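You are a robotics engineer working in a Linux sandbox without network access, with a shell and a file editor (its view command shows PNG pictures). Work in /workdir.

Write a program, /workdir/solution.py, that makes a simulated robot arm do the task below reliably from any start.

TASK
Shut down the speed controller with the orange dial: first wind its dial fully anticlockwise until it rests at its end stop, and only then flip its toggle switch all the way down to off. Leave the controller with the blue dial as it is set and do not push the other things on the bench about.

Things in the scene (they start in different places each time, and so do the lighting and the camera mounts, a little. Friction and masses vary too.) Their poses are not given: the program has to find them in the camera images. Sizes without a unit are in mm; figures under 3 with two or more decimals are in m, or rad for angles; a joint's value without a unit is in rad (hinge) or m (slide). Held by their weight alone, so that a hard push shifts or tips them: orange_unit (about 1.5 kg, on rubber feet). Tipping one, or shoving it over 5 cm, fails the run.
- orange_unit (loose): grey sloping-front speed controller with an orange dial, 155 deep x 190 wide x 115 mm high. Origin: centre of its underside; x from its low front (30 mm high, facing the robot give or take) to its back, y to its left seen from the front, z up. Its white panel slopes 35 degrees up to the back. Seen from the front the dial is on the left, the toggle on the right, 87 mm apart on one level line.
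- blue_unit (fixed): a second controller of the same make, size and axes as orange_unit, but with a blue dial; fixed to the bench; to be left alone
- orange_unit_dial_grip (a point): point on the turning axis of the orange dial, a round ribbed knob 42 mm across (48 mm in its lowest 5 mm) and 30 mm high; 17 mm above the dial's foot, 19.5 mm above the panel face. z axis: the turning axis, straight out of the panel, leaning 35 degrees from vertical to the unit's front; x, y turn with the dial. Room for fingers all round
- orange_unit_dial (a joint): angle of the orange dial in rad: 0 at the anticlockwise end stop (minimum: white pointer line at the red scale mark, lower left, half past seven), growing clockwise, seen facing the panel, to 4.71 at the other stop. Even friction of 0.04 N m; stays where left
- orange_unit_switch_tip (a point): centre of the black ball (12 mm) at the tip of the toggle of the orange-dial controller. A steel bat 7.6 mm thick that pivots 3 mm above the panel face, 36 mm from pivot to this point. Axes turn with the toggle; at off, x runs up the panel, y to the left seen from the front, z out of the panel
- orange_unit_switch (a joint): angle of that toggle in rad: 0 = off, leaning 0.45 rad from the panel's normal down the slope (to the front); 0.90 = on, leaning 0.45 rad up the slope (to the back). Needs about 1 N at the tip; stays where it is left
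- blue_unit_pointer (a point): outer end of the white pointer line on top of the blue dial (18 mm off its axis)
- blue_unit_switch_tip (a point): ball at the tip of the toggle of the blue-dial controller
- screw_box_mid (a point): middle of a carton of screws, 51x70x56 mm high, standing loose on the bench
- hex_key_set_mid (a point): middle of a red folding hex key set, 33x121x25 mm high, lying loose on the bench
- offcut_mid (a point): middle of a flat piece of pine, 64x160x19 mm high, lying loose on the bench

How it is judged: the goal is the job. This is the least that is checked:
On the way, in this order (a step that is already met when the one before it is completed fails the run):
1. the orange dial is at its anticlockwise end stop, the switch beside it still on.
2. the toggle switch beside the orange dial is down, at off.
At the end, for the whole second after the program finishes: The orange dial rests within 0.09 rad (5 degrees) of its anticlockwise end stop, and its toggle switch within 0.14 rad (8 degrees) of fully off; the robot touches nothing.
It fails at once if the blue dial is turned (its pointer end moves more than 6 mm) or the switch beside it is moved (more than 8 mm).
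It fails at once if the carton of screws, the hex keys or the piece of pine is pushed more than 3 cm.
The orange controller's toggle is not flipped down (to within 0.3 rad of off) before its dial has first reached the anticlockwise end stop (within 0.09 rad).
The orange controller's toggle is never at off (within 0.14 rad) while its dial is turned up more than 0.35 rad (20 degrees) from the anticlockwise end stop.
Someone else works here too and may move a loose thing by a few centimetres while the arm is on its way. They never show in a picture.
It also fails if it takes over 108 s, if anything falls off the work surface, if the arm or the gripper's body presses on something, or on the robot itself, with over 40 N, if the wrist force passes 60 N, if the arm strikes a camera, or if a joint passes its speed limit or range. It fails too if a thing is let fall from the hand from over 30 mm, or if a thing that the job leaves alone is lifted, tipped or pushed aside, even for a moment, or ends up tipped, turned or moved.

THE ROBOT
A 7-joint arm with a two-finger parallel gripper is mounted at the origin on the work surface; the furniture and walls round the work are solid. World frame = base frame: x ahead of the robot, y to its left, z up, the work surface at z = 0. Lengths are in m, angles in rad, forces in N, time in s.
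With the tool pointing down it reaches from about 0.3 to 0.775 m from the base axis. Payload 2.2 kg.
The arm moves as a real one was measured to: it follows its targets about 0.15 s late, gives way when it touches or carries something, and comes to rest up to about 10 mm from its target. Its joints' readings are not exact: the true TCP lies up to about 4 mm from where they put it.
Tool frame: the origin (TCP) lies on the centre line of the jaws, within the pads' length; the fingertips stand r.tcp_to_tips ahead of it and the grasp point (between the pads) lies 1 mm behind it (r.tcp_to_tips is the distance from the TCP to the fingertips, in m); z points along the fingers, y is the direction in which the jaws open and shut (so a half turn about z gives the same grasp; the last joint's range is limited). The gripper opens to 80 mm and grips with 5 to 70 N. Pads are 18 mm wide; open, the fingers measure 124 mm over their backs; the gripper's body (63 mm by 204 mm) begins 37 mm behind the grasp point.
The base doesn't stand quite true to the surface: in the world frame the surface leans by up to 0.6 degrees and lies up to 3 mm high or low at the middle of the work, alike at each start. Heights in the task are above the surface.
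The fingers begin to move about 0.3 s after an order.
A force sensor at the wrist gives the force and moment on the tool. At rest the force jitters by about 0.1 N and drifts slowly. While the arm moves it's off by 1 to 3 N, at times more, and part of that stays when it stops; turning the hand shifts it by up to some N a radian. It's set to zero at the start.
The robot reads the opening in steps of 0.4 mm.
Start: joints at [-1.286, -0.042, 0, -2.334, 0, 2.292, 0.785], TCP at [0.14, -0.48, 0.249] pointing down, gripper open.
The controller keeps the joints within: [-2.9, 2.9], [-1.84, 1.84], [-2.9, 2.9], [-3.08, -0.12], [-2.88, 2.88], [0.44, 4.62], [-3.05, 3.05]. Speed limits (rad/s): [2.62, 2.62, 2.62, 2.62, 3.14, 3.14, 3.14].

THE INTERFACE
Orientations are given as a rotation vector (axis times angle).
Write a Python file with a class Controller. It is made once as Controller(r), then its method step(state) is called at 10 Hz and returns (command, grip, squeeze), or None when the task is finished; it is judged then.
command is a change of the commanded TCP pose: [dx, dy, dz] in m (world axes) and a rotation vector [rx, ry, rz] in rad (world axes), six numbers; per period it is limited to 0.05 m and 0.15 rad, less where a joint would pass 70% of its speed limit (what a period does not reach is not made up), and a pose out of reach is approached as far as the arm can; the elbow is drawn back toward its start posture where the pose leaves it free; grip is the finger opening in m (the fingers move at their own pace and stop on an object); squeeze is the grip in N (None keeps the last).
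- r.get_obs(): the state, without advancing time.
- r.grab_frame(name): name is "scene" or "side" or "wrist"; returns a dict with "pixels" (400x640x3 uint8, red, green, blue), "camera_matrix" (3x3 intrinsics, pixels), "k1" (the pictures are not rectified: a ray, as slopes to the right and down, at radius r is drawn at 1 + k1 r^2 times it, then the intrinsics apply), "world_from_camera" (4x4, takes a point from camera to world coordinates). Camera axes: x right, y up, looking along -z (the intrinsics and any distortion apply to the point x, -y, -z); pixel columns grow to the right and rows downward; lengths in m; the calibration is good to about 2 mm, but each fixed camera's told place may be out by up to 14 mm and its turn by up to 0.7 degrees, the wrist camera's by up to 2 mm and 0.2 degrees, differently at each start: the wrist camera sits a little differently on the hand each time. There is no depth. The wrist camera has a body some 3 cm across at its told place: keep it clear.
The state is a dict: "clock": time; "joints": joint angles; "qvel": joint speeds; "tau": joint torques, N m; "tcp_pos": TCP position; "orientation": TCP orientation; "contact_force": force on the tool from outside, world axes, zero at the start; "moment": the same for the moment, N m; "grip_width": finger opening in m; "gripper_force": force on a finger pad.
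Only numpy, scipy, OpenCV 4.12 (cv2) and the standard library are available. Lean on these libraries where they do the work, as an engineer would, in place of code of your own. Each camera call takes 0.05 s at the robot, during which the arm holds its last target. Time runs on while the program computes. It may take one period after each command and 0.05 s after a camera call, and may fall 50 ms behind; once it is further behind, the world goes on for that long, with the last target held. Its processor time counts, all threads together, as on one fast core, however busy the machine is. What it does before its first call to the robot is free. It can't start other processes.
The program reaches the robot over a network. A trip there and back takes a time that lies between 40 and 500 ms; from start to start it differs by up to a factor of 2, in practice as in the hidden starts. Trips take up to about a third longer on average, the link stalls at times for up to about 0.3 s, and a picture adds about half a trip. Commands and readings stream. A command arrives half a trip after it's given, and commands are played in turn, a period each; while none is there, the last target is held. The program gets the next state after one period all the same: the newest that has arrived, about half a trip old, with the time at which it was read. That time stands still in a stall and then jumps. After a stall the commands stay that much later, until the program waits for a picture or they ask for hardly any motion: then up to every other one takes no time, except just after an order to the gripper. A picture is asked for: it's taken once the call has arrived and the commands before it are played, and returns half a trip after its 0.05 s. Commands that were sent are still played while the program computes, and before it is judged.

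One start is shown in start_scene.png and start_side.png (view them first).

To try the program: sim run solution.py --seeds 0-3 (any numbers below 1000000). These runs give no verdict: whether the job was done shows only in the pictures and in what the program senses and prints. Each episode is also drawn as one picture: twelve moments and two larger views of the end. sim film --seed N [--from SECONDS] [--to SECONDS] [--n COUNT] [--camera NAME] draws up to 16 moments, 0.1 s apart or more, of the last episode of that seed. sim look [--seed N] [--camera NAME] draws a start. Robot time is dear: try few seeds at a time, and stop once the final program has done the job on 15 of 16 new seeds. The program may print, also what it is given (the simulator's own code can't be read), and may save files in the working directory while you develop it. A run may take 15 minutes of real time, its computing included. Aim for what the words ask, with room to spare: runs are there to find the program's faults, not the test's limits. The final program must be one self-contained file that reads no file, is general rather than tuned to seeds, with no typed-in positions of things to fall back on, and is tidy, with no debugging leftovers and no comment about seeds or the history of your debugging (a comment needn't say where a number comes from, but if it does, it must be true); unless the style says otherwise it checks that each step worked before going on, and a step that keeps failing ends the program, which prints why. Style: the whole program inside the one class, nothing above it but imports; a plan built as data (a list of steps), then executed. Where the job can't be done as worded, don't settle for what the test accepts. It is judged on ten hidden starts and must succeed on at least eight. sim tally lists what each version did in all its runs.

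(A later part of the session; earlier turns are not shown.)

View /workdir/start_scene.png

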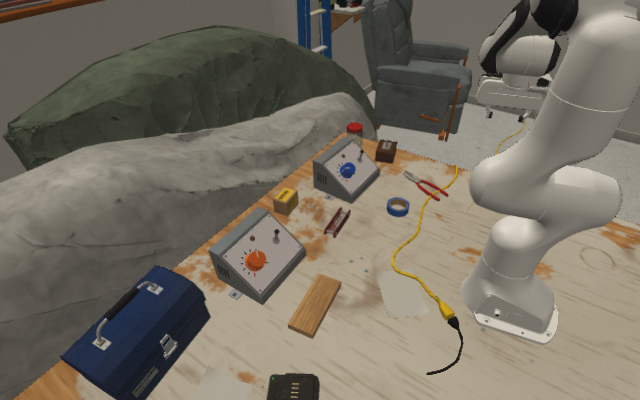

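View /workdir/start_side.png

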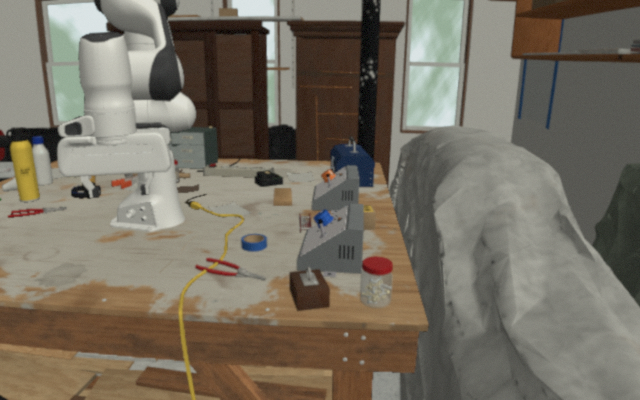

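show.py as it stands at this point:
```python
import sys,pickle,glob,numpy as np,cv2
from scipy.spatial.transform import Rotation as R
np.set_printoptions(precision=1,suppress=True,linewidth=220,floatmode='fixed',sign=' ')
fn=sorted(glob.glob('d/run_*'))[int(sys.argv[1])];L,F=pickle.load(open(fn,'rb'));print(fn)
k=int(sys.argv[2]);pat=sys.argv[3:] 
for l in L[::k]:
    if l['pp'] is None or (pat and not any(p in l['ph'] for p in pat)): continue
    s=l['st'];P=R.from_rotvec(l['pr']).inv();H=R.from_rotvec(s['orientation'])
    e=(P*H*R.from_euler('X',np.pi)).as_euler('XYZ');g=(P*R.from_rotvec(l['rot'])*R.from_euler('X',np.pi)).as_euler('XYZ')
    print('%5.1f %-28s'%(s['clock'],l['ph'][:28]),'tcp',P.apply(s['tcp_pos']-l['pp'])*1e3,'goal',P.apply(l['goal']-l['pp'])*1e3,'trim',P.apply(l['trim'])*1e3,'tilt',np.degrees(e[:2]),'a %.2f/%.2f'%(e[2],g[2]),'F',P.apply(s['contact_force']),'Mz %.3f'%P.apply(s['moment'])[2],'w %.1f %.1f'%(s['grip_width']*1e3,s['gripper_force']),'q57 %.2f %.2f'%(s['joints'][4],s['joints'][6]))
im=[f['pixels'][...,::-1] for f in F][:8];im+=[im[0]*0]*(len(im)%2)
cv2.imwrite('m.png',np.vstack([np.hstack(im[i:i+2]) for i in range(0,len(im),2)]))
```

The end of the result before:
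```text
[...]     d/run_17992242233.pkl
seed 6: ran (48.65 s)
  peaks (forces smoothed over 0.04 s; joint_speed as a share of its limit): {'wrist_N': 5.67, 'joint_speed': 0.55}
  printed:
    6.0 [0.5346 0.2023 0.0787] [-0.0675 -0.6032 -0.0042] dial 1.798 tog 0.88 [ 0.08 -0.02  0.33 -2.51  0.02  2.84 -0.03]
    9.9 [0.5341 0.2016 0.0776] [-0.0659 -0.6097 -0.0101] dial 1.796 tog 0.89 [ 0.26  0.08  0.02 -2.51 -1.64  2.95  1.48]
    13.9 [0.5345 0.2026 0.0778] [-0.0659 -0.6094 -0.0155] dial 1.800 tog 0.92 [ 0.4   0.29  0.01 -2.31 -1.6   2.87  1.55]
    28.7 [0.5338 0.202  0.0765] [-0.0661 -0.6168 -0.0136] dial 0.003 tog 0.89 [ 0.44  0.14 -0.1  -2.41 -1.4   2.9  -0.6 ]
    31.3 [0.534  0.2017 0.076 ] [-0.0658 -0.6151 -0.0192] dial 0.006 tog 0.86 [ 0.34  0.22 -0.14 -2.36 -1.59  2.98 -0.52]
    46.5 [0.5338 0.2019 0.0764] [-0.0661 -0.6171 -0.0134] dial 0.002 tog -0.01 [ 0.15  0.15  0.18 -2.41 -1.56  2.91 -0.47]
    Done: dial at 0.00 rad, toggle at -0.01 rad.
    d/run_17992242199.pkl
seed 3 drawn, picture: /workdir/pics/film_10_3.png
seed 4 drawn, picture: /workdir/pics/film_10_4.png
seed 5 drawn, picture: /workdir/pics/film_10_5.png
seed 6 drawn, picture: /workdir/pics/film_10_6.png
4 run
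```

```bash
cd /workdir; cat > summ.py <<'E'
import sys,pickle,glob,numpy as np
from scipy.spatial.transform import Rotation as R
np.set_printoptions(precision=2,suppress=True,linewidth=220)
for fn in sorted(glob.glob('d/run_*'))[-int(sys.argv[1]):]:
    L,F=pickle.load(open(fn,'rb'));q=np.array([l['st']['joints'] for l in L]);v=np.abs([l['st']['qvel'] for l in L])/[2.62,2.62,2.62,2.62,3.14,3.14,3.14]
    f=np.linalg.norm([l['st']['contact_force'] for l in L],axis=1);i=np.unravel_index(v.argmax(),v.shape)
    P=[l for l in L if l['ph']=='push_toggle'];d=np.array([R.from_rotvec(l['pr']).inv().apply(l['st']['tcp_pos']-l['goal'])*1e3 for l in P]) if P else np.zeros((1,3))
    G=[l for l in L if l['ph']=='grip_dial'][0];g=R.from_rotvec(G['pr']).inv().apply(G['st']['tcp_pos']-G['goal'])*1e3
    print(fn[-9:],'q4min %.2f q5 %.2f q7 %.2f..%.2f'%(q[:,3].min(),np.abs(q[:,4]).max(),q[:,6].min(),q[:,6].max()),'v %.2f j%d %s t%.0f'%(v.max(),i[1]+1,L[i[0]]['ph'],L[i[0]]['st']['clock']),'| F %.1f %s'%(f.max(),L[f.argmax()]['ph']),'| grip miss',g,'push yz',np.abs(d).max(0)[1:])
E
python3 summ.py 4; python3 show.py -2 3 grip turn | cut -c1-210;python3 show.py -1 3 hover grip turn | cut -c1-210
```

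View /workdir/m.png

```text
42199.pkl q4min -2.57 q5 1.99 q7 -0.60..1.63 v 0.54 j5 square_up/glide t8 | F 8.8 turn_dial | grip miss [ 0.81 -1.13  0.33] push yz [2.25 1.49]
42200.pkl q4min -2.76 q5 2.06 q7 -2.43..0.79 v 0.66 j5 square_up/glide t7 | F 6.2 back_off | grip miss [-0.89  0.23  0.67] push yz [2.42 1.81]
42211.pkl q4min -2.47 q5 1.67 q7 -1.40..1.31 v 0.36 j5 square_up/glide t8 | F 8.7 turn_dial | grip miss [-0.1  -0.19  0.47] push yz [3.42 1.55]
42233.pkl q4min -2.75 q5 2.26 q7 -2.51..0.83 v 0.70 j5 square_up/glide t7 | F 8.1 turn_dial | grip miss [-0.29  0.19  0.85] push yz [2.67 1.55]
d/run_17992242211.pkl
 15.5 grip_dial/lower/glide        tcp [-0.8 39.4 66.7] goal [-0.9 40.4 63.6] trim [ 1.2  4.1 -2.6] tilt [ 0.0 -0.5] a 1.37/1.38 F [ 1.6  0.9 -0.1] Mz 0.025 w 69.9 0.0 q57 -1.27 1.31
 15.8 grip_dial/lower/glide        tcp [-0.7 39.2 66.6] goal [-0.7 40.8 52.9] trim [ 1.2  4.1 -2.6] tilt [-0.0 -0.5] a 1.37/1.38 F [ 1.1  1.0  0.2] Mz 0.022 w 69.9 0.0 q57 -1.27 1.31
 16.1 grip_dial/lower/glide        tcp [-1.0 38.1 64.7] goal [-0.3 41.2 39.3] trim [ 1.2  4.1 -2.6] tilt [-0.3 -0.5] a 1.37/1.38 F [ 1.4  0.9  0.4] Mz 0.022 w 69.9 0.0 q57 -1.26 1.31
 16.4 grip_dial/lower/glide        tcp [-0.6 36.4 55.6] goal [-0.1 41.5 28.6] trim [ 1.2  4.1 -2.6] tilt [-0.9 -0.5] a 1.37/1.38 F [ 1.3  1.0  0.1] Mz 0.012 w 69.9 0.0 q57 -1.26 1.31
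 16.8 grip_dial/lower/settle/rest  tcp [-0.2 36.3 40.8] goal [-0.0 41.6 22.0] trim [ 1.2  4.1  1.4] tilt [-1.4 -0.5] a 1.38/1.38 F [ 1.5  0.9 -0.4] Mz 0.003 w 69.9 0.0 q57 -1.26 1.31
 17.0 grip_dial/lower/settle/rest  tcp [  0.1  36.9  30.4] goal [-0.0 41.6 22.0] trim [ 1.2  4.1  1.4] tilt [-1.4 -0.4] a 1.38/1.38 F [ 2.0  1.3 -0.4] Mz 0.004 w 69.9 0.0 q57 -1.26 1.31
 17.3 grip_dial/lower/settle/rest  tcp [  0.3  38.1  26.7] goal [-0.0 41.6 22.0] trim [ 1.2  4.1  1.4] tilt [-1.4 -0.4] a 1.38/1.38 F [ 1.3  1.3 -0.2] Mz 0.008 w 69.9 0.0 q57 -1.25 1.31
 17.6 grip_dial/lower/settle/rest  tcp [  0.9  38.6  27.1] goal [-0.0 41.6 22.0] trim [ 1.2  4.1  1.4] tilt [-1.4 -0.5] a 1.37/1.38 F [ 1.2  0.8 -0.3] Mz 0.007 w 69.9 0.0 q57 -1.25 1.31
 17.9 grip_dial/lower/settle/rest  tcp [  0.9  38.7  26.8] goal [-0.0 41.6 22.0] trim [ 0.4  6.7 -3.0] tilt [-1.4 -0.5] a 1.37/1.38 F [ 1.4  1.5 -0.0] Mz -0.002 w 69.9 0.0 q57 -1.24 1.31
 18.2 grip_dial/lower/settle/rest  tcp [  0.8  39.1  26.7] goal [-0.0 41.6 22.0] trim [ 0.4  6.7 -3.0] tilt [-1.3 -0.5] a 1.37/1.38 F [ 1.6  0.9 -0.4] Mz 0.003 w 69.9 0.0 q57 -1.24 1.31
 18.6 grip_dial/lower/settle/rest  tcp [-0.7 40.2 22.4] goal [-0.0 41.6 22.0] trim [ 0.4  6.7 -3.0] tilt [-0.5 -0.0] a 1.37/1.38 F [ 1.3  0.8 -0.3] Mz 0.014 w 69.9 0.0 q57 -1.23 1.31
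 18.8 grip_dial/lower/settle/rest  tcp [-0.3 41.3 22.6] goal [-0.0 41.6 22.0] trim [ 0.4  6.7 -3.0] tilt [-0.4 -0.1] a 1.37/1.38 F [ 1.2  1.0 -0.6] Mz 0.013 w 69.9 0.0 q57 -1.23 1.31
 19.1 grip_dial                    tcp [-0.1 41.4 22.4] goal [-0.0 41.6 22.0] trim [ 0.4  6.7 -3.0] tilt [-0.4 -0.1] a 1.37/1.38 F [ 1.4  1.0 -0.1] Mz 0.015 w 69.9 0.0 q57 -1.22 1.31
 19.4 grip_dial                    tcp [  0.1  41.6  22.2] goal [-0.0 41.6 22.0] trim [ 0.4  6.7 -3.0] tilt [-0.4 -0.1] a 1.37/1.38 F [ 1.2  1.0 -0.1] Mz 0.016 w 69.9 0.0 q57 -1.21 1.30
 19.7 grip_dial                    tcp [  0.2  41.9  22.1] goal [-0.0 41.6 22.0] trim [ 0.4  6.7 -3.0] tilt [-0.4 -0.1] a 1.37/1.38 F [ 1.3  1.2 -0.0] Mz 0.014 w 69.6 0.0 q57 -1.20 1.30
 20.0 turn_dial                    tcp [-0.2 42.3 21.8] goal [-0.0 41.6 22.0] trim [ 0.5  6.7 -2.8] tilt [-0.4 -0.1] a 1.37/1.39 F [ 3.7  0.2  3.3] Mz 0.041 w 42.0 8.0 q57 -1.20 1.29
 20.3 turn_dial                    tcp [-0.1 42.3 21.9] goal [-0.0 41.6 22.0] trim [ 0.3  6.6 -2.6] tilt [-0.5 -0.2] a 1.37/1.51 F [-0.2 -0.4  1.7] Mz 0.001 w 41.6 8.0 q57 -1.19 1.29
 20.6 turn_dial                    tcp [-0.1 42.3 21.9] goal [-0.0 41.6 22.0] trim [ 0.1  6.4 -2.3] tilt [-0.5 -0.2] a 1.38/1.65 F [-0.4 -0.3  1.7] Mz -0.036 w 41.6 8.0 q57 -1.18 1.27
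 20.9 turn_dial                    tcp [-0.2 42.3 21.9] goal [-0.0 41.6 22.0] trim [-0.2  6.3 -2.2] tilt [-0.5 -0.1] a 1.49/1.78 F [-1.4 -0.1  0.9] Mz -0.027 w 41.6 8.0 q57 -1.18 1.17
 21.2 turn_dial                    tcp [-0.3 42.3 21.9] goal [-0.0 41.6 22.0] trim [-0.6  6.3 -1.9] tilt [-0.5 -0.1] a 1.61/1.92 F [-0.8  1.1  0.7] Mz -0.033 w 41.6 8.0 q57 -1.18 1.05
 21.5 turn_dial                    tcp [-0.6 42.4 21.9] goal [-0.0 41.6 22.0] trim [-0.8  6.2 -1.9] tilt [-0.5 -0.1] a 1.75/2.05 F [-1.1  0.1  1.0] Mz -0.028 w 41.6 8.0 q57 -1.18 0.90
 21.8 turn_dial                    tcp [-0.8 42.4 21.8] goal [-0.0 41.6 22.0] trim [-1.1  6.0 -1.5] tilt [-0.5 -0.1] a 1.88/2.19 F [-0.8 -0.6  3.2] Mz -0.016 w 42.0 8.0 q57 -1.18 0.77
 22.1 turn_dial                    tcp [-1.2 42.4 21.6] goal [-0.0 41.6 22.0] trim [-1.4  5.4  0.5] tilt [-0.4  0.1] a 2.03/2.32 F [ 1.1 -1.8  7.5] Mz -0.015 w 42.0 8.0 q57 -1.18 0.63
 22.4 turn_dial                    tcp [-1.3 42.3 21.6] goal [-0.0 41.6 22.0] trim [-1.7  4.2  3.1] tilt [-0.3  0.2] a 2.14/2.46 F [ 0.2 -2.6  7.7] Mz -0.006 w 42.0 8.0 q57 -1.18 0.51
 22.8 turn_dial                    tcp [-1.5 42.2 21.7] goal [-0.0 41.6 22.0] trim [-2.2  3.2  5.2] tilt [-0.2  0.4] a 2.29/2.59 F [-0.1 -2.2  6.1] Mz -0.001 w 42.0 8.0 q57 -1.18 0.36
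 23.1 turn_dial                    tcp [-1.7 42.1 21.8] goal [-0.0 41.6 22.0] trim [-2.5  2.7  6.0] tilt [-0.1  0.6] a 2.43/2.73 F [ 0.6 -1.0  2.4] Mz -0.000 w 42.0 8.0 q57 -1.18 0.22
 23.3 turn_dial                    tcp [-1.9 41.9 21.8] goal [-0.0 41.6 22.0] trim [-2.5  2.6  6.0] tilt [-0.1  0.7] a 2.55/2.86 F [ 1.0 -0.2 -0.5] Mz -0.002 w 42.0 8.0 q57 -1.18 0.09
 23.6 turn_dial                    tcp [-2.0 41.7 21.8] goal [-0.0 41.6 22.0] trim [-2.5  2.6  6.0] tilt [-0.0  0.8] a 2.69/3.00 F [ 0.9 -0.4 -0.8] Mz 0.009 w 42.0 8.0 q57 -1.18 -0.05
 23.9 turn_dial                    tcp [-2.2 41.5 21.8] goal [-0.0 41.6 22.0] trim [-2.5  2.6  6.0] tilt [ 0.0  0.9] a 2.83/3.13 F [ 1.2 -1.2 -0.7] Mz 0.004 w 42.0 8.0 q57 -1.18 -0.19
 24.2 turn_dial                    tcp [-2.3 41.3 21.8] goal [-0.0 41.6 22.0] trim [-2.5  2.6  6.0] tilt [ 0.0  1.0] a 2.96/-3.01 F [ 1.2 -0.9 -0.6] Mz -0.006 w 42.0 8.0 q57 -1.18 -0.32
 24.5 turn_dial                    tcp [-2.3 41.1 21.9] goal [-0.0 41.6 22.0] trim [-2.5  2.6  6.0] tilt [-0.1  1.0] a 3.09/-2.88 F [ 1.0 -0.1 -0.3] Mz 0.004 w 42.0 8.0 q57 -1.18 -0.45
 24.8 turn_dial                    tcp [-2.3 40.8 21.9] goal [-0.0 41.6 22.0] trim [-2.5  2.6  5.9] tilt [-0.2  0.9] a -3.06/-2.74 F [ 2.4  0.1 -2.2] Mz -0.014 w 42.0 8.0 q57 -1.19 -0.58
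 25.1 turn_dial                    tcp [-2.3 40.6 21.9] goal [-0.0 41.6 22.0] trim [-2.4  2.6  5.5] tilt [-0.2  0.8] a -2.92/-2.61 F [ 2.8  1.0 -2.5] Mz -0.012 w 42.0 8.0 q57 -1.19 -0.71
 25.4 turn_dial                    tcp [-2.3 40.3 21.9] goal [-0.0 41.6 22.0] trim [-2.3  2.6  5.1] tilt [-0.3  0.7] a -2.79/-2.50 F [ 2.1  1.0 -3.0] Mz -0.018 w 42.0 8.0 q57 -1.20 -0.84
 25.7 turn_dial                    tcp [-2.2 40.2 21.9] goal [-0.0 41.6 22.0] trim [-2.2  2.5  4.8] tilt [-0.3  0.6] a -2.68/-2.43 F [ 2.6  0.1 -2.3] Mz -0.021 w 42.0 8.0 q57 -1.21 -0.95
 26.0 turn_dial                    tcp [-2.1 40.0 21.9] goal [-0.0 41.6 22.0] trim [-2.1  2.5  4.7] tilt [-0.3  0.5] a -2.57/-2.37 F [ 2.9 -0.3 -2.0] Mz -0.019 w 42.0 8.0 q57 -1.21 -1.05
 26.3 turn_dial                    tcp [-2.0 39.9 21.9] goal [-0.0 41.6 22.0] trim [-2.1  2.5  4.7] tilt [-0.3  0.4] a -2.49/-2.31 F [ 2.4 -0.4 -1.6] Mz -0.022 w 42.0 8.0 q57 -1.22 -1.13
 26.6 turn_dial/rest               tcp [-2.1 39.8 22.0] goal [-0.0 41.6 22.0] trim [-2.3  2.1  4.9] tilt [-0.3  0.4] a -2.41/-2.31 F [ 0.0 -3.3  2.6] Mz -0.281 w 42.0 8.0 q57 -1.22 -1.20
 26.9 turn_dial/rest               tcp [-2.8 39.1 22.1] goal [-0.0 41.6 22.0] trim [-2.6  0.8  5.6] tilt [-0.4  0.5] a -2.36/-2.31 F [ 0.4 -4.2  2.3] Mz -0.233 w 42.0 8.0 q57 -1.22 -1.25
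 27.2 turn_dial/rest               tcp [-2.9 38.9 22.1] goal [-0.0 41.6 22.0] trim [-2.9 -0.1  6.1] tilt [-0.4  0.5] a -2.35/-2.31 F [ 0.3 -2.5  1.1] Mz -0.279 w 42.0 8.0 q57 -1.22 -1.26
d/run_17992242233.pkl
  8.9 hover_over_dial/line_up/glid tcp [-18.1  -9.8 115.7] goal [-20.2 -13.6 108.5] trim [ 0.0  0.0  0.0] tilt [-0.3  2.1] a 0.59/0.59 F [-1.5 -1.3  0.2] Mz 0.063 w 69.9 0.0 q57 1.77 -1.76
  9.2 hover_over_dial/line_up/glid tcp [-18.1  -9.7 115.7] goal [-19.5 -11.9 108.0] trim [ 0.0  0.0  0.0] tilt [-0.3  2.1] a 0.59/0.50 F [-1.3 -1.3  0.4] Mz 0.052 w 69.9 0.0 q57 1.77 -1.76
  9.5 hover_over_dial/line_up/glid tcp [-18.1  -9.6 115.7] goal [-18.2  -8.3 107.0] trim [ 0.0  0.0  0.0] tilt [-0.2  2.1] a 0.59/0.31 F [-1.5 -1.5  0.2] Mz 0.056 w 69.9 0.0 q57 1.77 -1.76
  9.8 hover_over_dial/line_up/glid tcp [-17.3  -8.0 115.4] goal [-16.4  -3.3 105.6] trim [ 0.0  0.0  0.0] tilt [-0.2  1.9] a 0.51/0.05 F [-1.0 -1.6  0.5] Mz 0.071 w 69.9 0.0 q57 1.78 -1.68
 10.1 hover_over_dial/line_up/glid tcp [-15.8  -4.0 114.6] goal [-14.2   2.7 103.9] trim [ 0.0  0.0  0.0] tilt [ 0.1  1.9] a 0.34/-0.25 F [-0.7 -0.5  0.5] Mz 0.067 w 69.9 0.0 q57 1.78 -1.51
 10.4 hover_over_dial/line_up/glid tcp [-14.4   0.1 113.8] goal [-11.8   9.3 102.0] trim [ 0.0  0.0  0.0] tilt [ 0.4  1.7] a 0.14/-0.60 F [-1.8 -1.3  0.3] Mz 0.069 w 69.9 0.0 q57 1.79 -1.31
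 10.7 hover_over_dial/line_up/glid tcp [-11.9   7.3 112.1] goal [ -9.3  16.2 100.1] trim [ 0.0  0.0  0.0] tilt [ 0.8  1.4] a -0.20/-0.95 F [-1.5  0.5 -0.3] Mz 0.066 w 69.9 0.0 q57 1.82 -0.98
 11.0 hover_over_dial/line_up/glid tcp [ -9.7  14.0 110.2] goal [-6.8 23.0 98.2] trim [ 0.0  0.0  0.0] tilt [ 1.2  1.1] a -0.53/-1.30 F [-0.7  0.3  2.2] Mz 0.056 w 69.9 0.0 q57 1.85 -0.67
 11.3 hover_over_dial/line_up/glid tcp [ -7.1  21.4 108.0] goal [-4.5 29.3 96.5] trim [ 0.0  0.0  0.0] tilt [ 1.5  0.6] a -0.90/-1.62 F [-1.2 -0.5  0.2] Mz 0.053 w 69.9 0.0 q57 1.89 -0.34
 11.6 hover_over_dial/line_up/glid tcp [ -4.5  28.4 106.0] goal [-2.5 34.6 95.0] trim [ 0.0  0.0  0.0] tilt [ 1.8  0.0] a -1.24/-1.90 F [ 0.0  0.7  0.4] Mz 0.047 w 69.9 0.0 q57 1.95 -0.04
 11.9 hover_over_dial/line_up/glid tcp [ -1.8  34.7 104.0] goal [-1.1 38.7 93.8] trim [ 0.0  0.0  0.0] tilt [ 1.9 -0.6] a -1.56/-2.11 F [ 0.1 -0.5  0.3] Mz 0.034 w 69.9 0.0 q57 2.00 0.24
 12.2 hover_over_dial/line_up/glid tcp [   0.5   39.6  102.2] goal [-0.2 41.1 93.1] trim [ 0.0  0.0  0.0] tilt [ 2.0 -1.2] a -1.84/-2.24 F [ 0.8  0.3  0.7] Mz 0.036 w 69.9 0.0 q57 2.05 0.48
 12.5 hover_over_dial/line_up/glid tcp [   2.2   42.5  100.9] goal [-0.0 41.6 91.0] trim [ 0.0  0.0  0.0] tilt [ 2.0 -1.6] a -2.05/-2.26 F [-0.4 -0.3  0.1] Mz 0.021 w 69.9 0.0 q57 2.09 0.66
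 12.8 hover_over_dial/line_up/glid tcp [  3.5  44.8  99.8] goal [  0.0  41.6  73.0] trim [ 0.0  0.0  0.0] tilt [ 2.0 -1.9] a -2.20/-2.26 F [-0.4  0.2 -0.0] Mz 0.016 w 69.9 0.0 q57 2.11 0.79
 13.2 hover_over_dial/line_up/sett tcp [  3.7  47.0  97.9] goal [  0.0  41.6  66.0] trim [ 0.0  0.0  0.0] tilt [ 2.0 -1.8] a -2.25/-2.26 F [-0.9  0.4  0.4] Mz 0.020 w 69.9 0.0 q57 2.13 0.82
 13.4 hover_over_dial/line_up/sett tcp [  1.9  47.1  83.1] goal [  0.0  41.6  66.0] trim [ 0.0  0.0  0.0] tilt [ 1.5 -1.1] a -2.27/-2.26 F [ 0.4  0.3  0.4] Mz 0.014 w 69.9 0.0 q57 2.18 0.79
 13.8 hover_over_dial/line_up/sett tcp [  1.3  45.1  72.5] goal [  0.0  41.6  66.0] trim [ 0.0  0.0  0.0] tilt [ 0.9 -0.5] a -2.27/-2.26 F [ 0.2 -0.3 -0.3] Mz 0.004 w 69.9 0.0 q57 2.20 0.78
 14.0 hover_over_dial/line_up/sett tcp [  2.0  44.5  73.0] goal [  0.0  41.6  66.0] trim [ 0.0  0.0  0.0] tilt [ 0.7 -0.5] a -2.26/-2.26 F [-0.1 -0.1 -0.1] Mz 0.005 w 69.9 0.0 q57 2.20 0.78
 14.3 hover_over_dial/line_up/sett tcp [  2.8  44.0  73.6] goal [  0.0  41.6  66.0] trim [ 0.0  0.0  0.0] tilt [ 0.4 -0.5] a -2.26/-2.26 F [-0.2 -0.0 -0.1] Mz 0.001 w 69.9 0.0 q57 2.20 0.78
 14.6 hover_over_dial/line_up/sett tcp [  3.2  43.7  73.8] goal [  0.0  41.6  66.0] trim [-2.8 -2.0 -7.1] tilt [ 0.3 -0.6] a -2.25/-2.26 F [-0.0 -0.2 -0.0] Mz 0.005 w 69.9 0.0 q57 2.20 0.78
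 14.9 hover_over_dial/line_up/sett tcp [  3.5  43.5  73.6] goal [  0.0  41.6  66.0] trim [-2.8 -2.0 -7.1] tilt [ 0.2 -0.6] a -2.25/-2.26 F [-0.6 -0.0  0.1] Mz -0.004 w 69.9 0.0 q57 2.20 0.78
 15.2 hover_over_dial/line_up/sett tcp [-0.3 42.7 69.6] goal [  0.0  41.6  66.0] trim [-2.8 -2.0 -7.1] tilt [ 0.4 -0.3] a -2.25/-2.26 F [-1.0 -0.5  0.2] Mz 0.003 w 69.9 0.0 q57 2.20 0.78
 15.5 hover_over_dial/line_up/sett tcp [-1.1 42.3 67.0] goal [  0.0  41.6  66.0] trim [-2.8 -2.0 -7.1] tilt [ 0.3 -0.2] a -2.25/-2.26 F [-0.4  0.1  0.2] Mz -0.001 w 69.9 0.0 q57 2.20 0.79
 15.8 hover_over_dial/line_up/sett tcp [-0.5 42.2 67.3] goal [  0.0  41.6  66.0] trim [-2.8 -2.0 -7.1] tilt [ 0.2 -0.2] a -2.25/-2.26 F [-0.1 -0.3  0.2] Mz -0.003 w 69.9 0.0 q57 2.20 0.79
 16.7 grip_dial/lower/glide        tcp [  4.9  43.0  68.0] goal [  4.6  42.5  66.3] trim [-2.9 -2.0 -7.0] tilt [ 0.3  0.2] a -2.26/-2.26 F [-0.2 -0.2  0.1] Mz 0.002 w 69.9 0.0 q57 2.20 0.80
 17.0 grip_dial/lower/glide        tcp [  4.8  42.9  68.0] goal [  3.6  42.3  57.7] trim [-2.9 -2.0 -7.0] tilt [ 0.3  0.2] a -2.26/-2.26 F [-0.1  0.1 -0.1] Mz -0.001 w 69.9 0.0 q57 2.20 0.80
 17.3 grip_dial/lower/glide        tcp [  4.8  43.0  67.3] goal [  2.1  42.0  44.1] trim [-2.9 -2.0 -7.0] tilt [ 0.3  0.1] a -2.26/-2.26 F [ 0.6  0.2  0.3] Mz 0.001 w 69.9 0.0 q57 2.20 0.80
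 17.6 grip_dial/lower/glide        tcp [  2.1  44.0  59.0] goal [  0.6  41.7  31.5] trim [-2.9 -2.0 -7.0] tilt [ 0.9  0.1] a -2.26/-2.26 F [-0.2 -0.5  0.4] Mz 0.012 w 69.9 0.0 q57 2.20 0.80
 17.9 grip_dial/lower/glide        tcp [  0.1  44.4  44.5] goal [-0.0 41.6 26.0] trim [-2.9 -2.0 -7.0] tilt [ 1.0  0.1] a -2.27/-2.26 F [ 0.0 -0.7 -0.1] Mz 0.006 w 69.9 0.0 q57 2.23 0.80
 18.2 grip_dial/lower/settle/rest  tcp [-1.2 44.0 32.3] goal [  0.0  41.6  22.0] trim [-2.9 -2.0 -3.0] tilt [ 0.8  0.1] a -2.27/-2.26 F [ 0.2 -0.4  0.7] Mz 0.005 w 69.9 0.0 q57 2.25 0.80
 18.5 grip_dial/lower/settle/rest  tcp [-1.4 43.1 27.3] goal [  0.0  41.6  22.0] trim [-2.9 -2.0 -3.0] tilt [ 0.6  0.1] a -2.27/-2.26 F [ 0.2 -0.3 -0.1] Mz 0.005 w 69.9 0.0 q57 2.26 0.80
 18.8 grip_dial/lower/settle/rest  tcp [-0.3 42.7 27.5] goal [  0.0  41.6  22.0] trim [-2.9 -2.0 -3.0] tilt [ 0.5 -0.0] a -2.26/-2.26 F [ 0.0 -0.0 -0.0] Mz 0.003 w 69.9 0.0 q57 2.26 0.80
 19.1 grip_dial/lower/settle       tcp [  0.0  42.4  27.3] goal [  0.0  41.6  22.0] trim [-2.8 -2.8 -7.9] tilt [ 0.4 -0.1] a -2.26/-2.26 F [-0.2 -0.2  0.1] Mz 0.007 w 69.9 0.0 q57 2.26 0.80
 19.4 grip_dial/lower/settle/rest  tcp [  0.4  42.2  27.1] goal [  0.0  41.6  22.0] trim [-2.8 -2.8 -7.9] tilt [ 0.4 -0.1] a -2.25/-2.26 F [-0.2 -0.1  0.4] Mz 0.008 w 69.9 0.0 q57 2.26 0.80
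 19.7 grip_dial/lower/settle/rest  tcp [-1.1 42.3 23.9] goal [  0.0  41.6  22.0] trim [-2.8 -2.8 -7.9] tilt [ 0.4 -0.1] a -2.25/-2.26 F [-0.3  0.4 -0.3] Mz -0.001 w 69.9 0.0 q57 2.26 0.81
 20.0 grip_dial/lower/settle/rest  tcp [-0.9 42.0 22.7] goal [  0.0  41.6  22.0] trim [-2.8 -2.8 -7.9] tilt [ 0.2 -0.0] a -2.26/-2.26 F [ 0.2 -0.0  0.2] Mz -0.001 w 69.9 0.0 q57 2.26 0.82
 20.3 grip_dial                    tcp [-0.3 41.8 22.8] goal [  0.0  41.6  22.0] trim [-2.8 -2.8 -7.9] tilt [ 0.2 -0.1] a -2.26/-2.26 F [ 0.0  0.2  0.0] Mz -0.002 w 69.9 0.0 q57 2.26 0.82
 20.6 grip_dial                    tcp [-0.2 41.8 22.6] goal [  0.0  41.6  22.0] trim [-2.8 -2.8 -7.9] tilt [ 0.1 -0.1] a -2.26/-2.26 F [-0.1 -0.0  0.1] Mz -0.005 w 69.9 0.0 q57 2.26 0.82
 20.9 grip_dial                    tcp [  0.0  41.7  22.5] goal [  0.0  41.6  22.0] trim [-2.8 -2.8 -7.9] tilt [ 0.1 -0.1] a -2.26/-2.26 F [-0.1 -0.2  0.1] Mz -0.011 w 69.9 0.0 q57 2.26 0.83
 21.2 grip_dial                    tcp [  0.2  41.6  22.4] goal [  0.0  41.6  22.0] trim [-2.8 -2.8 -7.9] tilt [ 0.1 -0.1] a -2.26/-2.26 F [ 0.2 -0.4  0.1] Mz -0.005 w 46.9 0.0 q57 2.26 0.83
 21.5 turn_dial                    tcp [  0.7  41.2  22.4] goal [  0.0  41.6  22.0] trim [-2.9 -2.8 -8.1] tilt [-0.0 -0.2] a -2.26/-2.17 F [-0.3 -0.0  1.5] Mz 0.004 w 41.6 8.0 q57 2.26 0.83
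 21.8 turn_dial                    tcp [  0.7  41.2  22.4] goal [  0.0  41.6  22.0] trim [-2.9 -2.8 -8.1] tilt [-0.1 -0.2] a -2.26/-2.04 F [ 0.1  0.1  1.7] Mz -0.047 w 41.6 8.0 q57 2.26 0.83
 22.1 turn_dial                    tcp [  0.8  41.2  22.4] goal [  0.0  41.6  22.0] trim [-3.0 -2.8 -7.8] tilt [-0.3 -0.1] a -2.22/-1.90 F [-0.9 -0.2  2.8] Mz -0.056 w 41.6 8.0 q57 2.26 0.80
 22.4 turn_dial                    tcp [  1.0  41.1  22.4] goal [  0.0  41.6  22.0] trim [-3.0 -2.8 -7.3] tilt [-0.4 -0.2] a -2.07/-1.77 F [-0.1  0.2  3.5] Mz -0.056 w 41.6 8.0 q57 2.26 0.67
 22.7 turn_dial                    tcp [  1.2  40.9  22.4] goal [  0.0  41.6  22.0] trim [-3.1 -2.9 -6.7] tilt [-0.4 -0.3] a -1.94/-1.63 F [-0.5  0.8  3.2] Mz -0.055 w 41.6 8.0 q57 2.25 0.55
 23.0 turn_dial                    tcp [  1.5  40.8  22.4] goal [  0.0  41.6  22.0] trim [-3.1 -2.9 -6.6] tilt [-0.3 -0.3] a -1.81/-1.50 F [-0.8  0.8  1.9] Mz -0.046 w 41.6 8.0 q57 2.24 0.43
 23.3 turn_dial                    tcp [  1.8  40.8  22.4] goal [  0.0  41.6  22.0] trim [-3.2 -2.8 -6.5] tilt [-0.2 -0.2] a -1.67/-1.36 F [-2.0  0.3  1.7] Mz -0.044 w 41.6 8.0 q57 2.24 0.31
 23.6 turn_dial                    tcp [  2.1  40.8  22.4] goal [  0.0  41.6  22.0] trim [-3.3 -2.9 -6.4] tilt [-0.1 -0.2] a -1.54/-1.23 F [-1.6 -0.4  2.1] Mz -0.045 w 41.6 8.0 q57 2.23 0.18
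 23.9 turn_dial                    tcp [  2.3  40.8  22.4] goal [  0.0  41.6  22.0] trim [-3.3 -2.9 -6.4] tilt [-0.0 -0.1] a -1.41/-1.09 F [-1.0  1.1  1.9] Mz -0.035 w 41.6 8.0 q57 2.22 0.06
 24.2 turn_dial                    tcp [  2.6  40.8  22.4] goal [  0.0  41.6  22.0] trim [-3.3 -2.9 -6.4] tilt [ 0.0 -0.1] a -1.27/-0.96 F [-0.9  0.2  1.4] Mz -0.034 w 41.6 8.0 q57 2.21 -0.07
 24.5 turn_dial                    tcp [  2.9  40.9  22.4] goal [  0.0  41.6  22.0] trim [-3.3 -2.9 -6.4] tilt [ 0.1 -0.0] a -1.13/-0.82 F [-0.7  0.1  0.6] Mz -0.026 w 41.6 8.0 q57 2.21 -0.20
 24.8 turn_dial                    tcp [  3.1  41.0  22.4] goal [  0.0  41.6  22.0] trim [-3.3 -2.9 -6.4] tilt [ 0.1  0.0] a -0.99/-0.69 F [-0.1 -0.1  0.8] Mz -0.023 w 41.6 8.0 q57 2.21 -0.33
 25.0 turn_dial                    tcp [  3.3  41.2  22.4] goal [  0.0  41.6  22.0] trim [-3.3 -2.9 -6.4] tilt [ 0.1  0.1] a -0.89/-0.55 F [-0.2  0.1  1.0] Mz -0.018 w 41.6 8.0 q57 2.20 -0.43
 25.4 turn_dial                    tcp [  3.6  41.4  22.4] goal [  0.0  41.6  22.0] trim [-3.3 -2.9 -6.4] tilt [ 0.1  0.1] a -0.72/-0.42 F [-0.0  1.3  1.4] Mz -0.014 w 41.6 8.0 q57 2.20 -0.59
 25.7 turn_dial                    tcp [  3.7  41.6  22.4] goal [  0.0  41.6  22.0] trim [-3.3 -2.9 -6.4] tilt [ 0.1  0.2] a -0.59/-0.28 F [ 0.4  0.8  0.4] Mz -0.009 w 41.6 8.0 q57 2.20 -0.72
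 26.0 turn_dial                    tcp [  3.8  41.8  22.4] goal [  0.0  41.6  22.0] trim [-3.3 -2.9 -6.4] tilt [ 0.1  0.2] a -0.46/-0.15 F [-0.2  0.3  0.7] Mz -0.004 w 41.6 8.0 q57 2.20 -0.85
 26.3 turn_dial                    tcp [  4.0  42.1  22.4] goal [  0.0  41.6  22.0] trim [-3.3 -2.9 -6.4] tilt [ 0.1  0.2] a -0.33/-0.01 F [-0.7  0.3  1.0] Mz 0.004 w 41.6 8.0 q57 2.19 -0.98
 26.6 turn_dial                    tcp [  4.0  42.3  22.4] goal [  0.0  41.6  22.0] trim [-3.3 -2.9 -6.4] tilt [ 0.1  0.2] a -0.19/0.12 F [-0.7  1.2  0.5] Mz 0.000 w 41.6 8.0 q57 2.19 -1.11
 26.9 turn_dial                    tcp [  4.1  42.6  22.4] goal [  0.0  41.6  22.0] trim [-3.3 -2.8 -6.3] tilt [ 0.1  0.2] a -0.05/0.26 F [-0.3  0.9  1.4] Mz 0.001 w 41.6 8.0 q57 2.19 -1.26
 27.2 turn_dial                    tcp [  4.1  42.9  22.4] goal [  0.0  41.6  22.0] trim [-3.3 -2.8 -6.3] tilt [ 0.0  0.3] a 0.07/0.39 F [-0.2  0.5  1.7] Mz 0.006 w 41.6 8.0 q57 2.19 -1.37
 27.4 turn_dial                    tcp [  4.1  43.1  22.4] goal [  0.0  41.6  22.0] trim [-3.3 -2.8 -6.3] tilt [ 0.0  0.3] a 0.20/0.53 F [-0.2  0.9  1.0] Mz 0.006 w 41.6 8.0 q57 2.19 -1.50
 27.8 turn_dial                    tcp [  4.0  43.4  22.4] goal [  0.0  41.6  22.0] trim [-3.3 -2.8 -6.3] tilt [-0.0  0.3] a 0.35/0.66 F [-1.3  0.7  1.6] Mz 0.008 w 41.6 8.0 q57 2.19 -1.65
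 28.1 turn_dial                    tcp [  3.9  43.6  22.4] goal [  0.0  41.6  22.0] trim [-3.4 -2.8 -6.2] tilt [-0.0  0.3] a 0.45/0.80 F [-0.6  1.0  2.7] Mz 0.014 w 41.6 8.0 q57 2.19 -1.75
 28.4 turn_dial                    tcp [  3.8  43.9  22.4] goal [  0.0  41.6  22.0] trim [-3.4 -2.8 -6.2] tilt [-0.0  0.3] a 0.61/0.89 F [-0.0  0.8  1.0] Mz 0.012 w 41.6 8.0 q57 2.19 -1.91
 28.7 turn_dial                    tcp [  3.6  44.1  22.4] goal [  0.0  41.6  22.0] trim [-3.4 -2.8 -6.1] tilt [ 0.0  0.3] a 0.74/0.95 F [-1.6  0.3  1.7] Mz 0.012 w 41.6 8.0 q57 2.19 -2.03
 29.0 turn_dial                    tcp [  3.5  44.2  22.4] goal [  0.0  41.6  22.0] trim [-3.5 -2.7 -6.1] tilt [ 0.0  0.3] a 0.84/1.01 F [-1.2  1.4  1.6] Mz 0.015 w 41.6 8.0 q57 2.19 -2.14
 29.3 turn_dial/rest               tcp [  3.4  44.2  22.4] goal [  0.0  41.6  22.0] trim [-3.6 -2.5 -5.8] tilt [ 0.0  0.3] a 0.91/1.05 F [-1.0  2.4  2.2] Mz 0.006 w 41.6 8.0 q57 2.19 -2.20
 29.6 turn_dial/rest               tcp [  3.1  44.3  22.4] goal [  0.0  41.6  22.0] trim [-3.8 -2.3 -5.5] tilt [ 0.0  0.4] a 0.97/1.05 F [-0.4 -1.3  1.5] Mz -0.189 w 41.6 8.0 q57 2.19 -2.26
 29.9 turn_dial/rest               tcp [  2.5  43.5  22.5] goal [  0.0  41.6  22.0] trim [-3.8 -2.3 -5.5] tilt [-0.0  0.4] a 1.02/1.05 F [-1.2 -0.9 -1.0] Mz -0.287 w 41.6 8.0 q57 2.19 -2.31
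 30.2 turn_dial                    tcp [  2.2  43.2  22.3] goal [  0.0  41.6  22.0] trim [-3.5 -2.3 -4.4] tilt [-0.0  0.4] a 1.03/1.09 F [ 1.8  0.4  7.4] Mz -0.174 w 41.6 8.0 q57 2.19 -2.32
 30.5 turn_dial                    tcp [  2.2  43.1  22.3] goal [  0.0  41.6  22.0] trim [-3.0 -2.2 -1.9] tilt [ 0.2  0.4] a 1.03/1.15 F [ 1.5 -0.0  7.8] Mz -0.169 w 41.6 8.0 q57 2.19 -2.33
 30.8 turn_dial/rest               tcp [  2.0  42.8  22.3] goal [  0.0  41.6  22.0] trim [-2.6 -2.2  0.1] tilt [ 0.3  0.3] a 1.06/1.15 F [ 0.8 -0.1  5.9] Mz -0.169 w 41.6 8.0 q57 2.19 -2.36
 31.1 turn_dial/rest               tcp [  1.7  42.2  22.3] goal [  0.0  41.6  22.0] trim [-2.7 -2.5  1.0] tilt [ 0.3  0.3] a 1.11/1.15 F [-0.6 -1.8  3.5] Mz -0.199 w 41.6 8.0 q57 2.19 -2.41
 31.4 turn_dial/rest               tcp [  1.5  41.8  22.3] goal [  0.0  41.6  22.0] trim [-2.8 -2.7  1.5] tilt [ 0.3  0.3] a 1.12/1.15 F [ 0.0 -1.5  1.5] Mz -0.193 w 41.6 8.0 q57 2.19 -2.44
 36.7 hover_behind_toggle/line_up/ tcp [-13.0 -25.1 106.8] goal [-11.8 -25.2 106.6] trim [-2.8 -2.7  1.5] tilt [-0.4  0.2] a 1.14/1.10 F [-0.7 -1.6  0.4] Mz 0.043 w 69.9 0.0 q57 1.88 -2.44
 37.1 hover_behind_toggle/line_up/ tcp [-12.9 -24.8 106.7] goal [ -1.7 -29.2 103.9] trim [-2.8 -2.7  1.5] tilt [-0.4  0.2] a 1.14/0.88 F [-0.9 -1.7 -0.3] Mz 0.055 w 69.9 0.0 q57 1.88 -2.44
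 37.2 hover_behind_toggle/line_up/ tcp [-12.9 -24.8 106.6] goal [ 12.7 -34.9 100.1] trim [-2.8 -2.7  1.5] tilt [-0.3  0.2] a 1.14/0.57 F [-1.1 -1.6  0.3] Mz 0.071 w 69.9 0.0 q57 1.88 -2.44
 37.7 hover_behind_toggle/line_up/ tcp [ -5.3 -27.0 107.0] goal [ 27.2 -40.7  96.3] trim [-2.8 -2.7  1.5] tilt [-0.0  0.1] a 0.95/0.27 F [-1.9 -1.2  0.2] Mz 0.086 w 69.9 0.0 q57 1.82 -2.20
 38.0 hover_behind_toggle/line_up/ tcp [  8.3 -31.1 107.8] goal [ 37.3 -44.7  93.6] trim [-2.8 -2.7  1.5] tilt [ 0.1 -0.2] a 0.73/0.05 F [-0.5 -0.3  0.8] Mz 0.068 w 69.9 0.0 q57 1.75 -1.90
 38.3 hover_behind_toggle/line_up/ tcp [ 24.5 -36.3 108.2] goal [ 39.7 -45.6  91.0] trim [-2.8 -2.7  1.5] tilt [ 0.1 -0.4] a 0.40/0.00 F [-0.7 -1.9 -1.0] Mz 0.067 w 69.9 0.0 q57 1.65 -1.48
 38.6 hover_behind_toggle/line_up/ tcp [ 35.7 -41.3 104.4] goal [ 39.7 -45.6  73.0] trim [-2.8 -2.7  1.5] tilt [ 0.0 -0.2] a 0.14/0.00 F [-1.1 -1.7 -0.3] Mz 0.056 w 69.9 0.0 q57 1.58 -1.15
 38.9 hover_behind_toggle/line_up/ tcp [ 39.5 -43.2 102.4] goal [ 39.7 -45.6  66.0] trim [-2.8 -2.7  1.5] tilt [ 0.0 -0.0] a 0.03/0.00 F [-2.2 -1.5  0.3] Mz 0.051 w 69.9 0.0 q57 1.55 -1.01
 39.2 hover_behind_toggle/line_up/ tcp [ 38.5 -42.4  92.0] goal [ 39.7 -45.6  66.0] trim [-2.8 -2.7  1.5] tilt [ 0.2  0.6] a 0.01/0.00 F [-1.8 -1.2  1.0] Mz 0.065 w 69.9 0.0 q57 1.56 -0.99
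 39.5 hover_behind_toggle/line_up/ tcp [ 37.6 -42.6  75.4] goal [ 39.7 -45.6  66.0] trim [-2.8 -2.7  1.5] tilt [ 0.2  1.1] a -0.01/0.00 F [-1.6 -0.9 -0.2] Mz 0.055 w 69.9 0.0 q57 1.61 -1.02
 39.8 hover_behind_toggle/line_up/ tcp [ 38.9 -43.9  74.0] goal [ 39.7 -45.6  66.0] trim [-2.8 -2.7  1.5] tilt [ 0.1  0.9] a -0.01/0.00 F [-1.6 -0.9  0.2] Mz 0.062 w 69.9 0.0 q57 1.61 -1.02
 40.0 hover_behind_toggle/line_up/ tcp [ 38.8 -43.6  73.7] goal [ 39.7 -45.6  66.0] trim [-2.1 -4.5 -5.5] tilt [ 0.3  0.9] a -0.01/0.00 F [-1.8 -0.9  0.3] Mz 0.065 w 69.9 0.0 q57 1.61 -1.03
 40.4 hover_behind_toggle/line_up/ tcp [ 39.0 -43.5  73.5] goal [ 39.7 -45.6  66.0] trim [-2.1 -4.5 -5.5] tilt [ 0.4  0.8] a -0.01/0.00 F [-1.7 -1.0  0.4] Mz 0.061 w 69.9 0.0 q57 1.61 -1.03
 40.7 hover_behind_toggle/line_up/ tcp [ 39.4 -43.4  72.7] goal [ 39.7 -45.6  66.0] trim [-2.1 -4.5 -5.5] tilt [ 0.4  0.4] a -0.01/0.00 F [-1.2 -0.8  0.4] Mz 0.056 w 69.9 0.0 q57 1.64 -1.06
 41.0 hover_behind_toggle/line_up/ tcp [ 39.5 -45.0  68.3] goal [ 39.7 -45.6  66.0] trim [-2.1 -4.5 -5.5] tilt [ 0.2  0.2] a -0.00/0.00 F [-1.5 -1.2 -0.1] Mz 0.057 w 69.9 0.0 q57 1.67 -1.09
 41.3 hover_behind_toggle/line_up/ tcp [ 40.0 -44.9  68.0] goal [ 39.7 -45.6  66.0] trim [-2.1 -4.5 -5.5] tilt [ 0.2  0.1] a -0.00/0.00 F [-1.4 -1.0  0.4] Mz 0.061 w 69.9 0.0 q57 1.67 -1.09
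 42.3 hover_behind_toggle          tcp [ 38.8 -41.4  69.1] goal [ 38.5 -42.1  67.2] trim [-2.0 -4.5 -5.5] tilt [ 0.1  0.1] a 0.00/0.00 F [-1.7 -0.8  0.5] Mz 0.052 w 69.9 0.0 q57 1.67 -1.10
 42.6 hover_behind_toggle          tcp [ 38.8 -41.3  69.1] goal [ 38.5 -42.1  67.2] trim [-2.0 -4.5 -5.5] tilt [ 0.1  0.1] a 0.00/0.00 F [-1.7 -0.8  0.3] Mz 0.056 w 69.9 0.0 q57 1.67 -1.10
 42.9 hover_behind_toggle          tcp [ 38.8 -41.3  69.0] goal [ 38.5 -42.1  67.2] trim [-2.0 -4.5 -5.5] tilt [ 0.1  0.0] a 0.00/0.00 F [-1.8 -1.0  0.3] Mz 0.057 w 62.4 0.0 q57 1.67 -1.10
 43.2 hover_behind_toggle          tcp [ 38.8 -41.3  69.0] goal [ 38.5 -42.1  67.2] trim [-2.0 -4.5 -5.5] tilt [ 0.1  0.0] a 0.00/0.00 F [-1.3 -1.1  0.3] Mz 0.060 w 30.2 0.0 q57 1.67 -1.10
```

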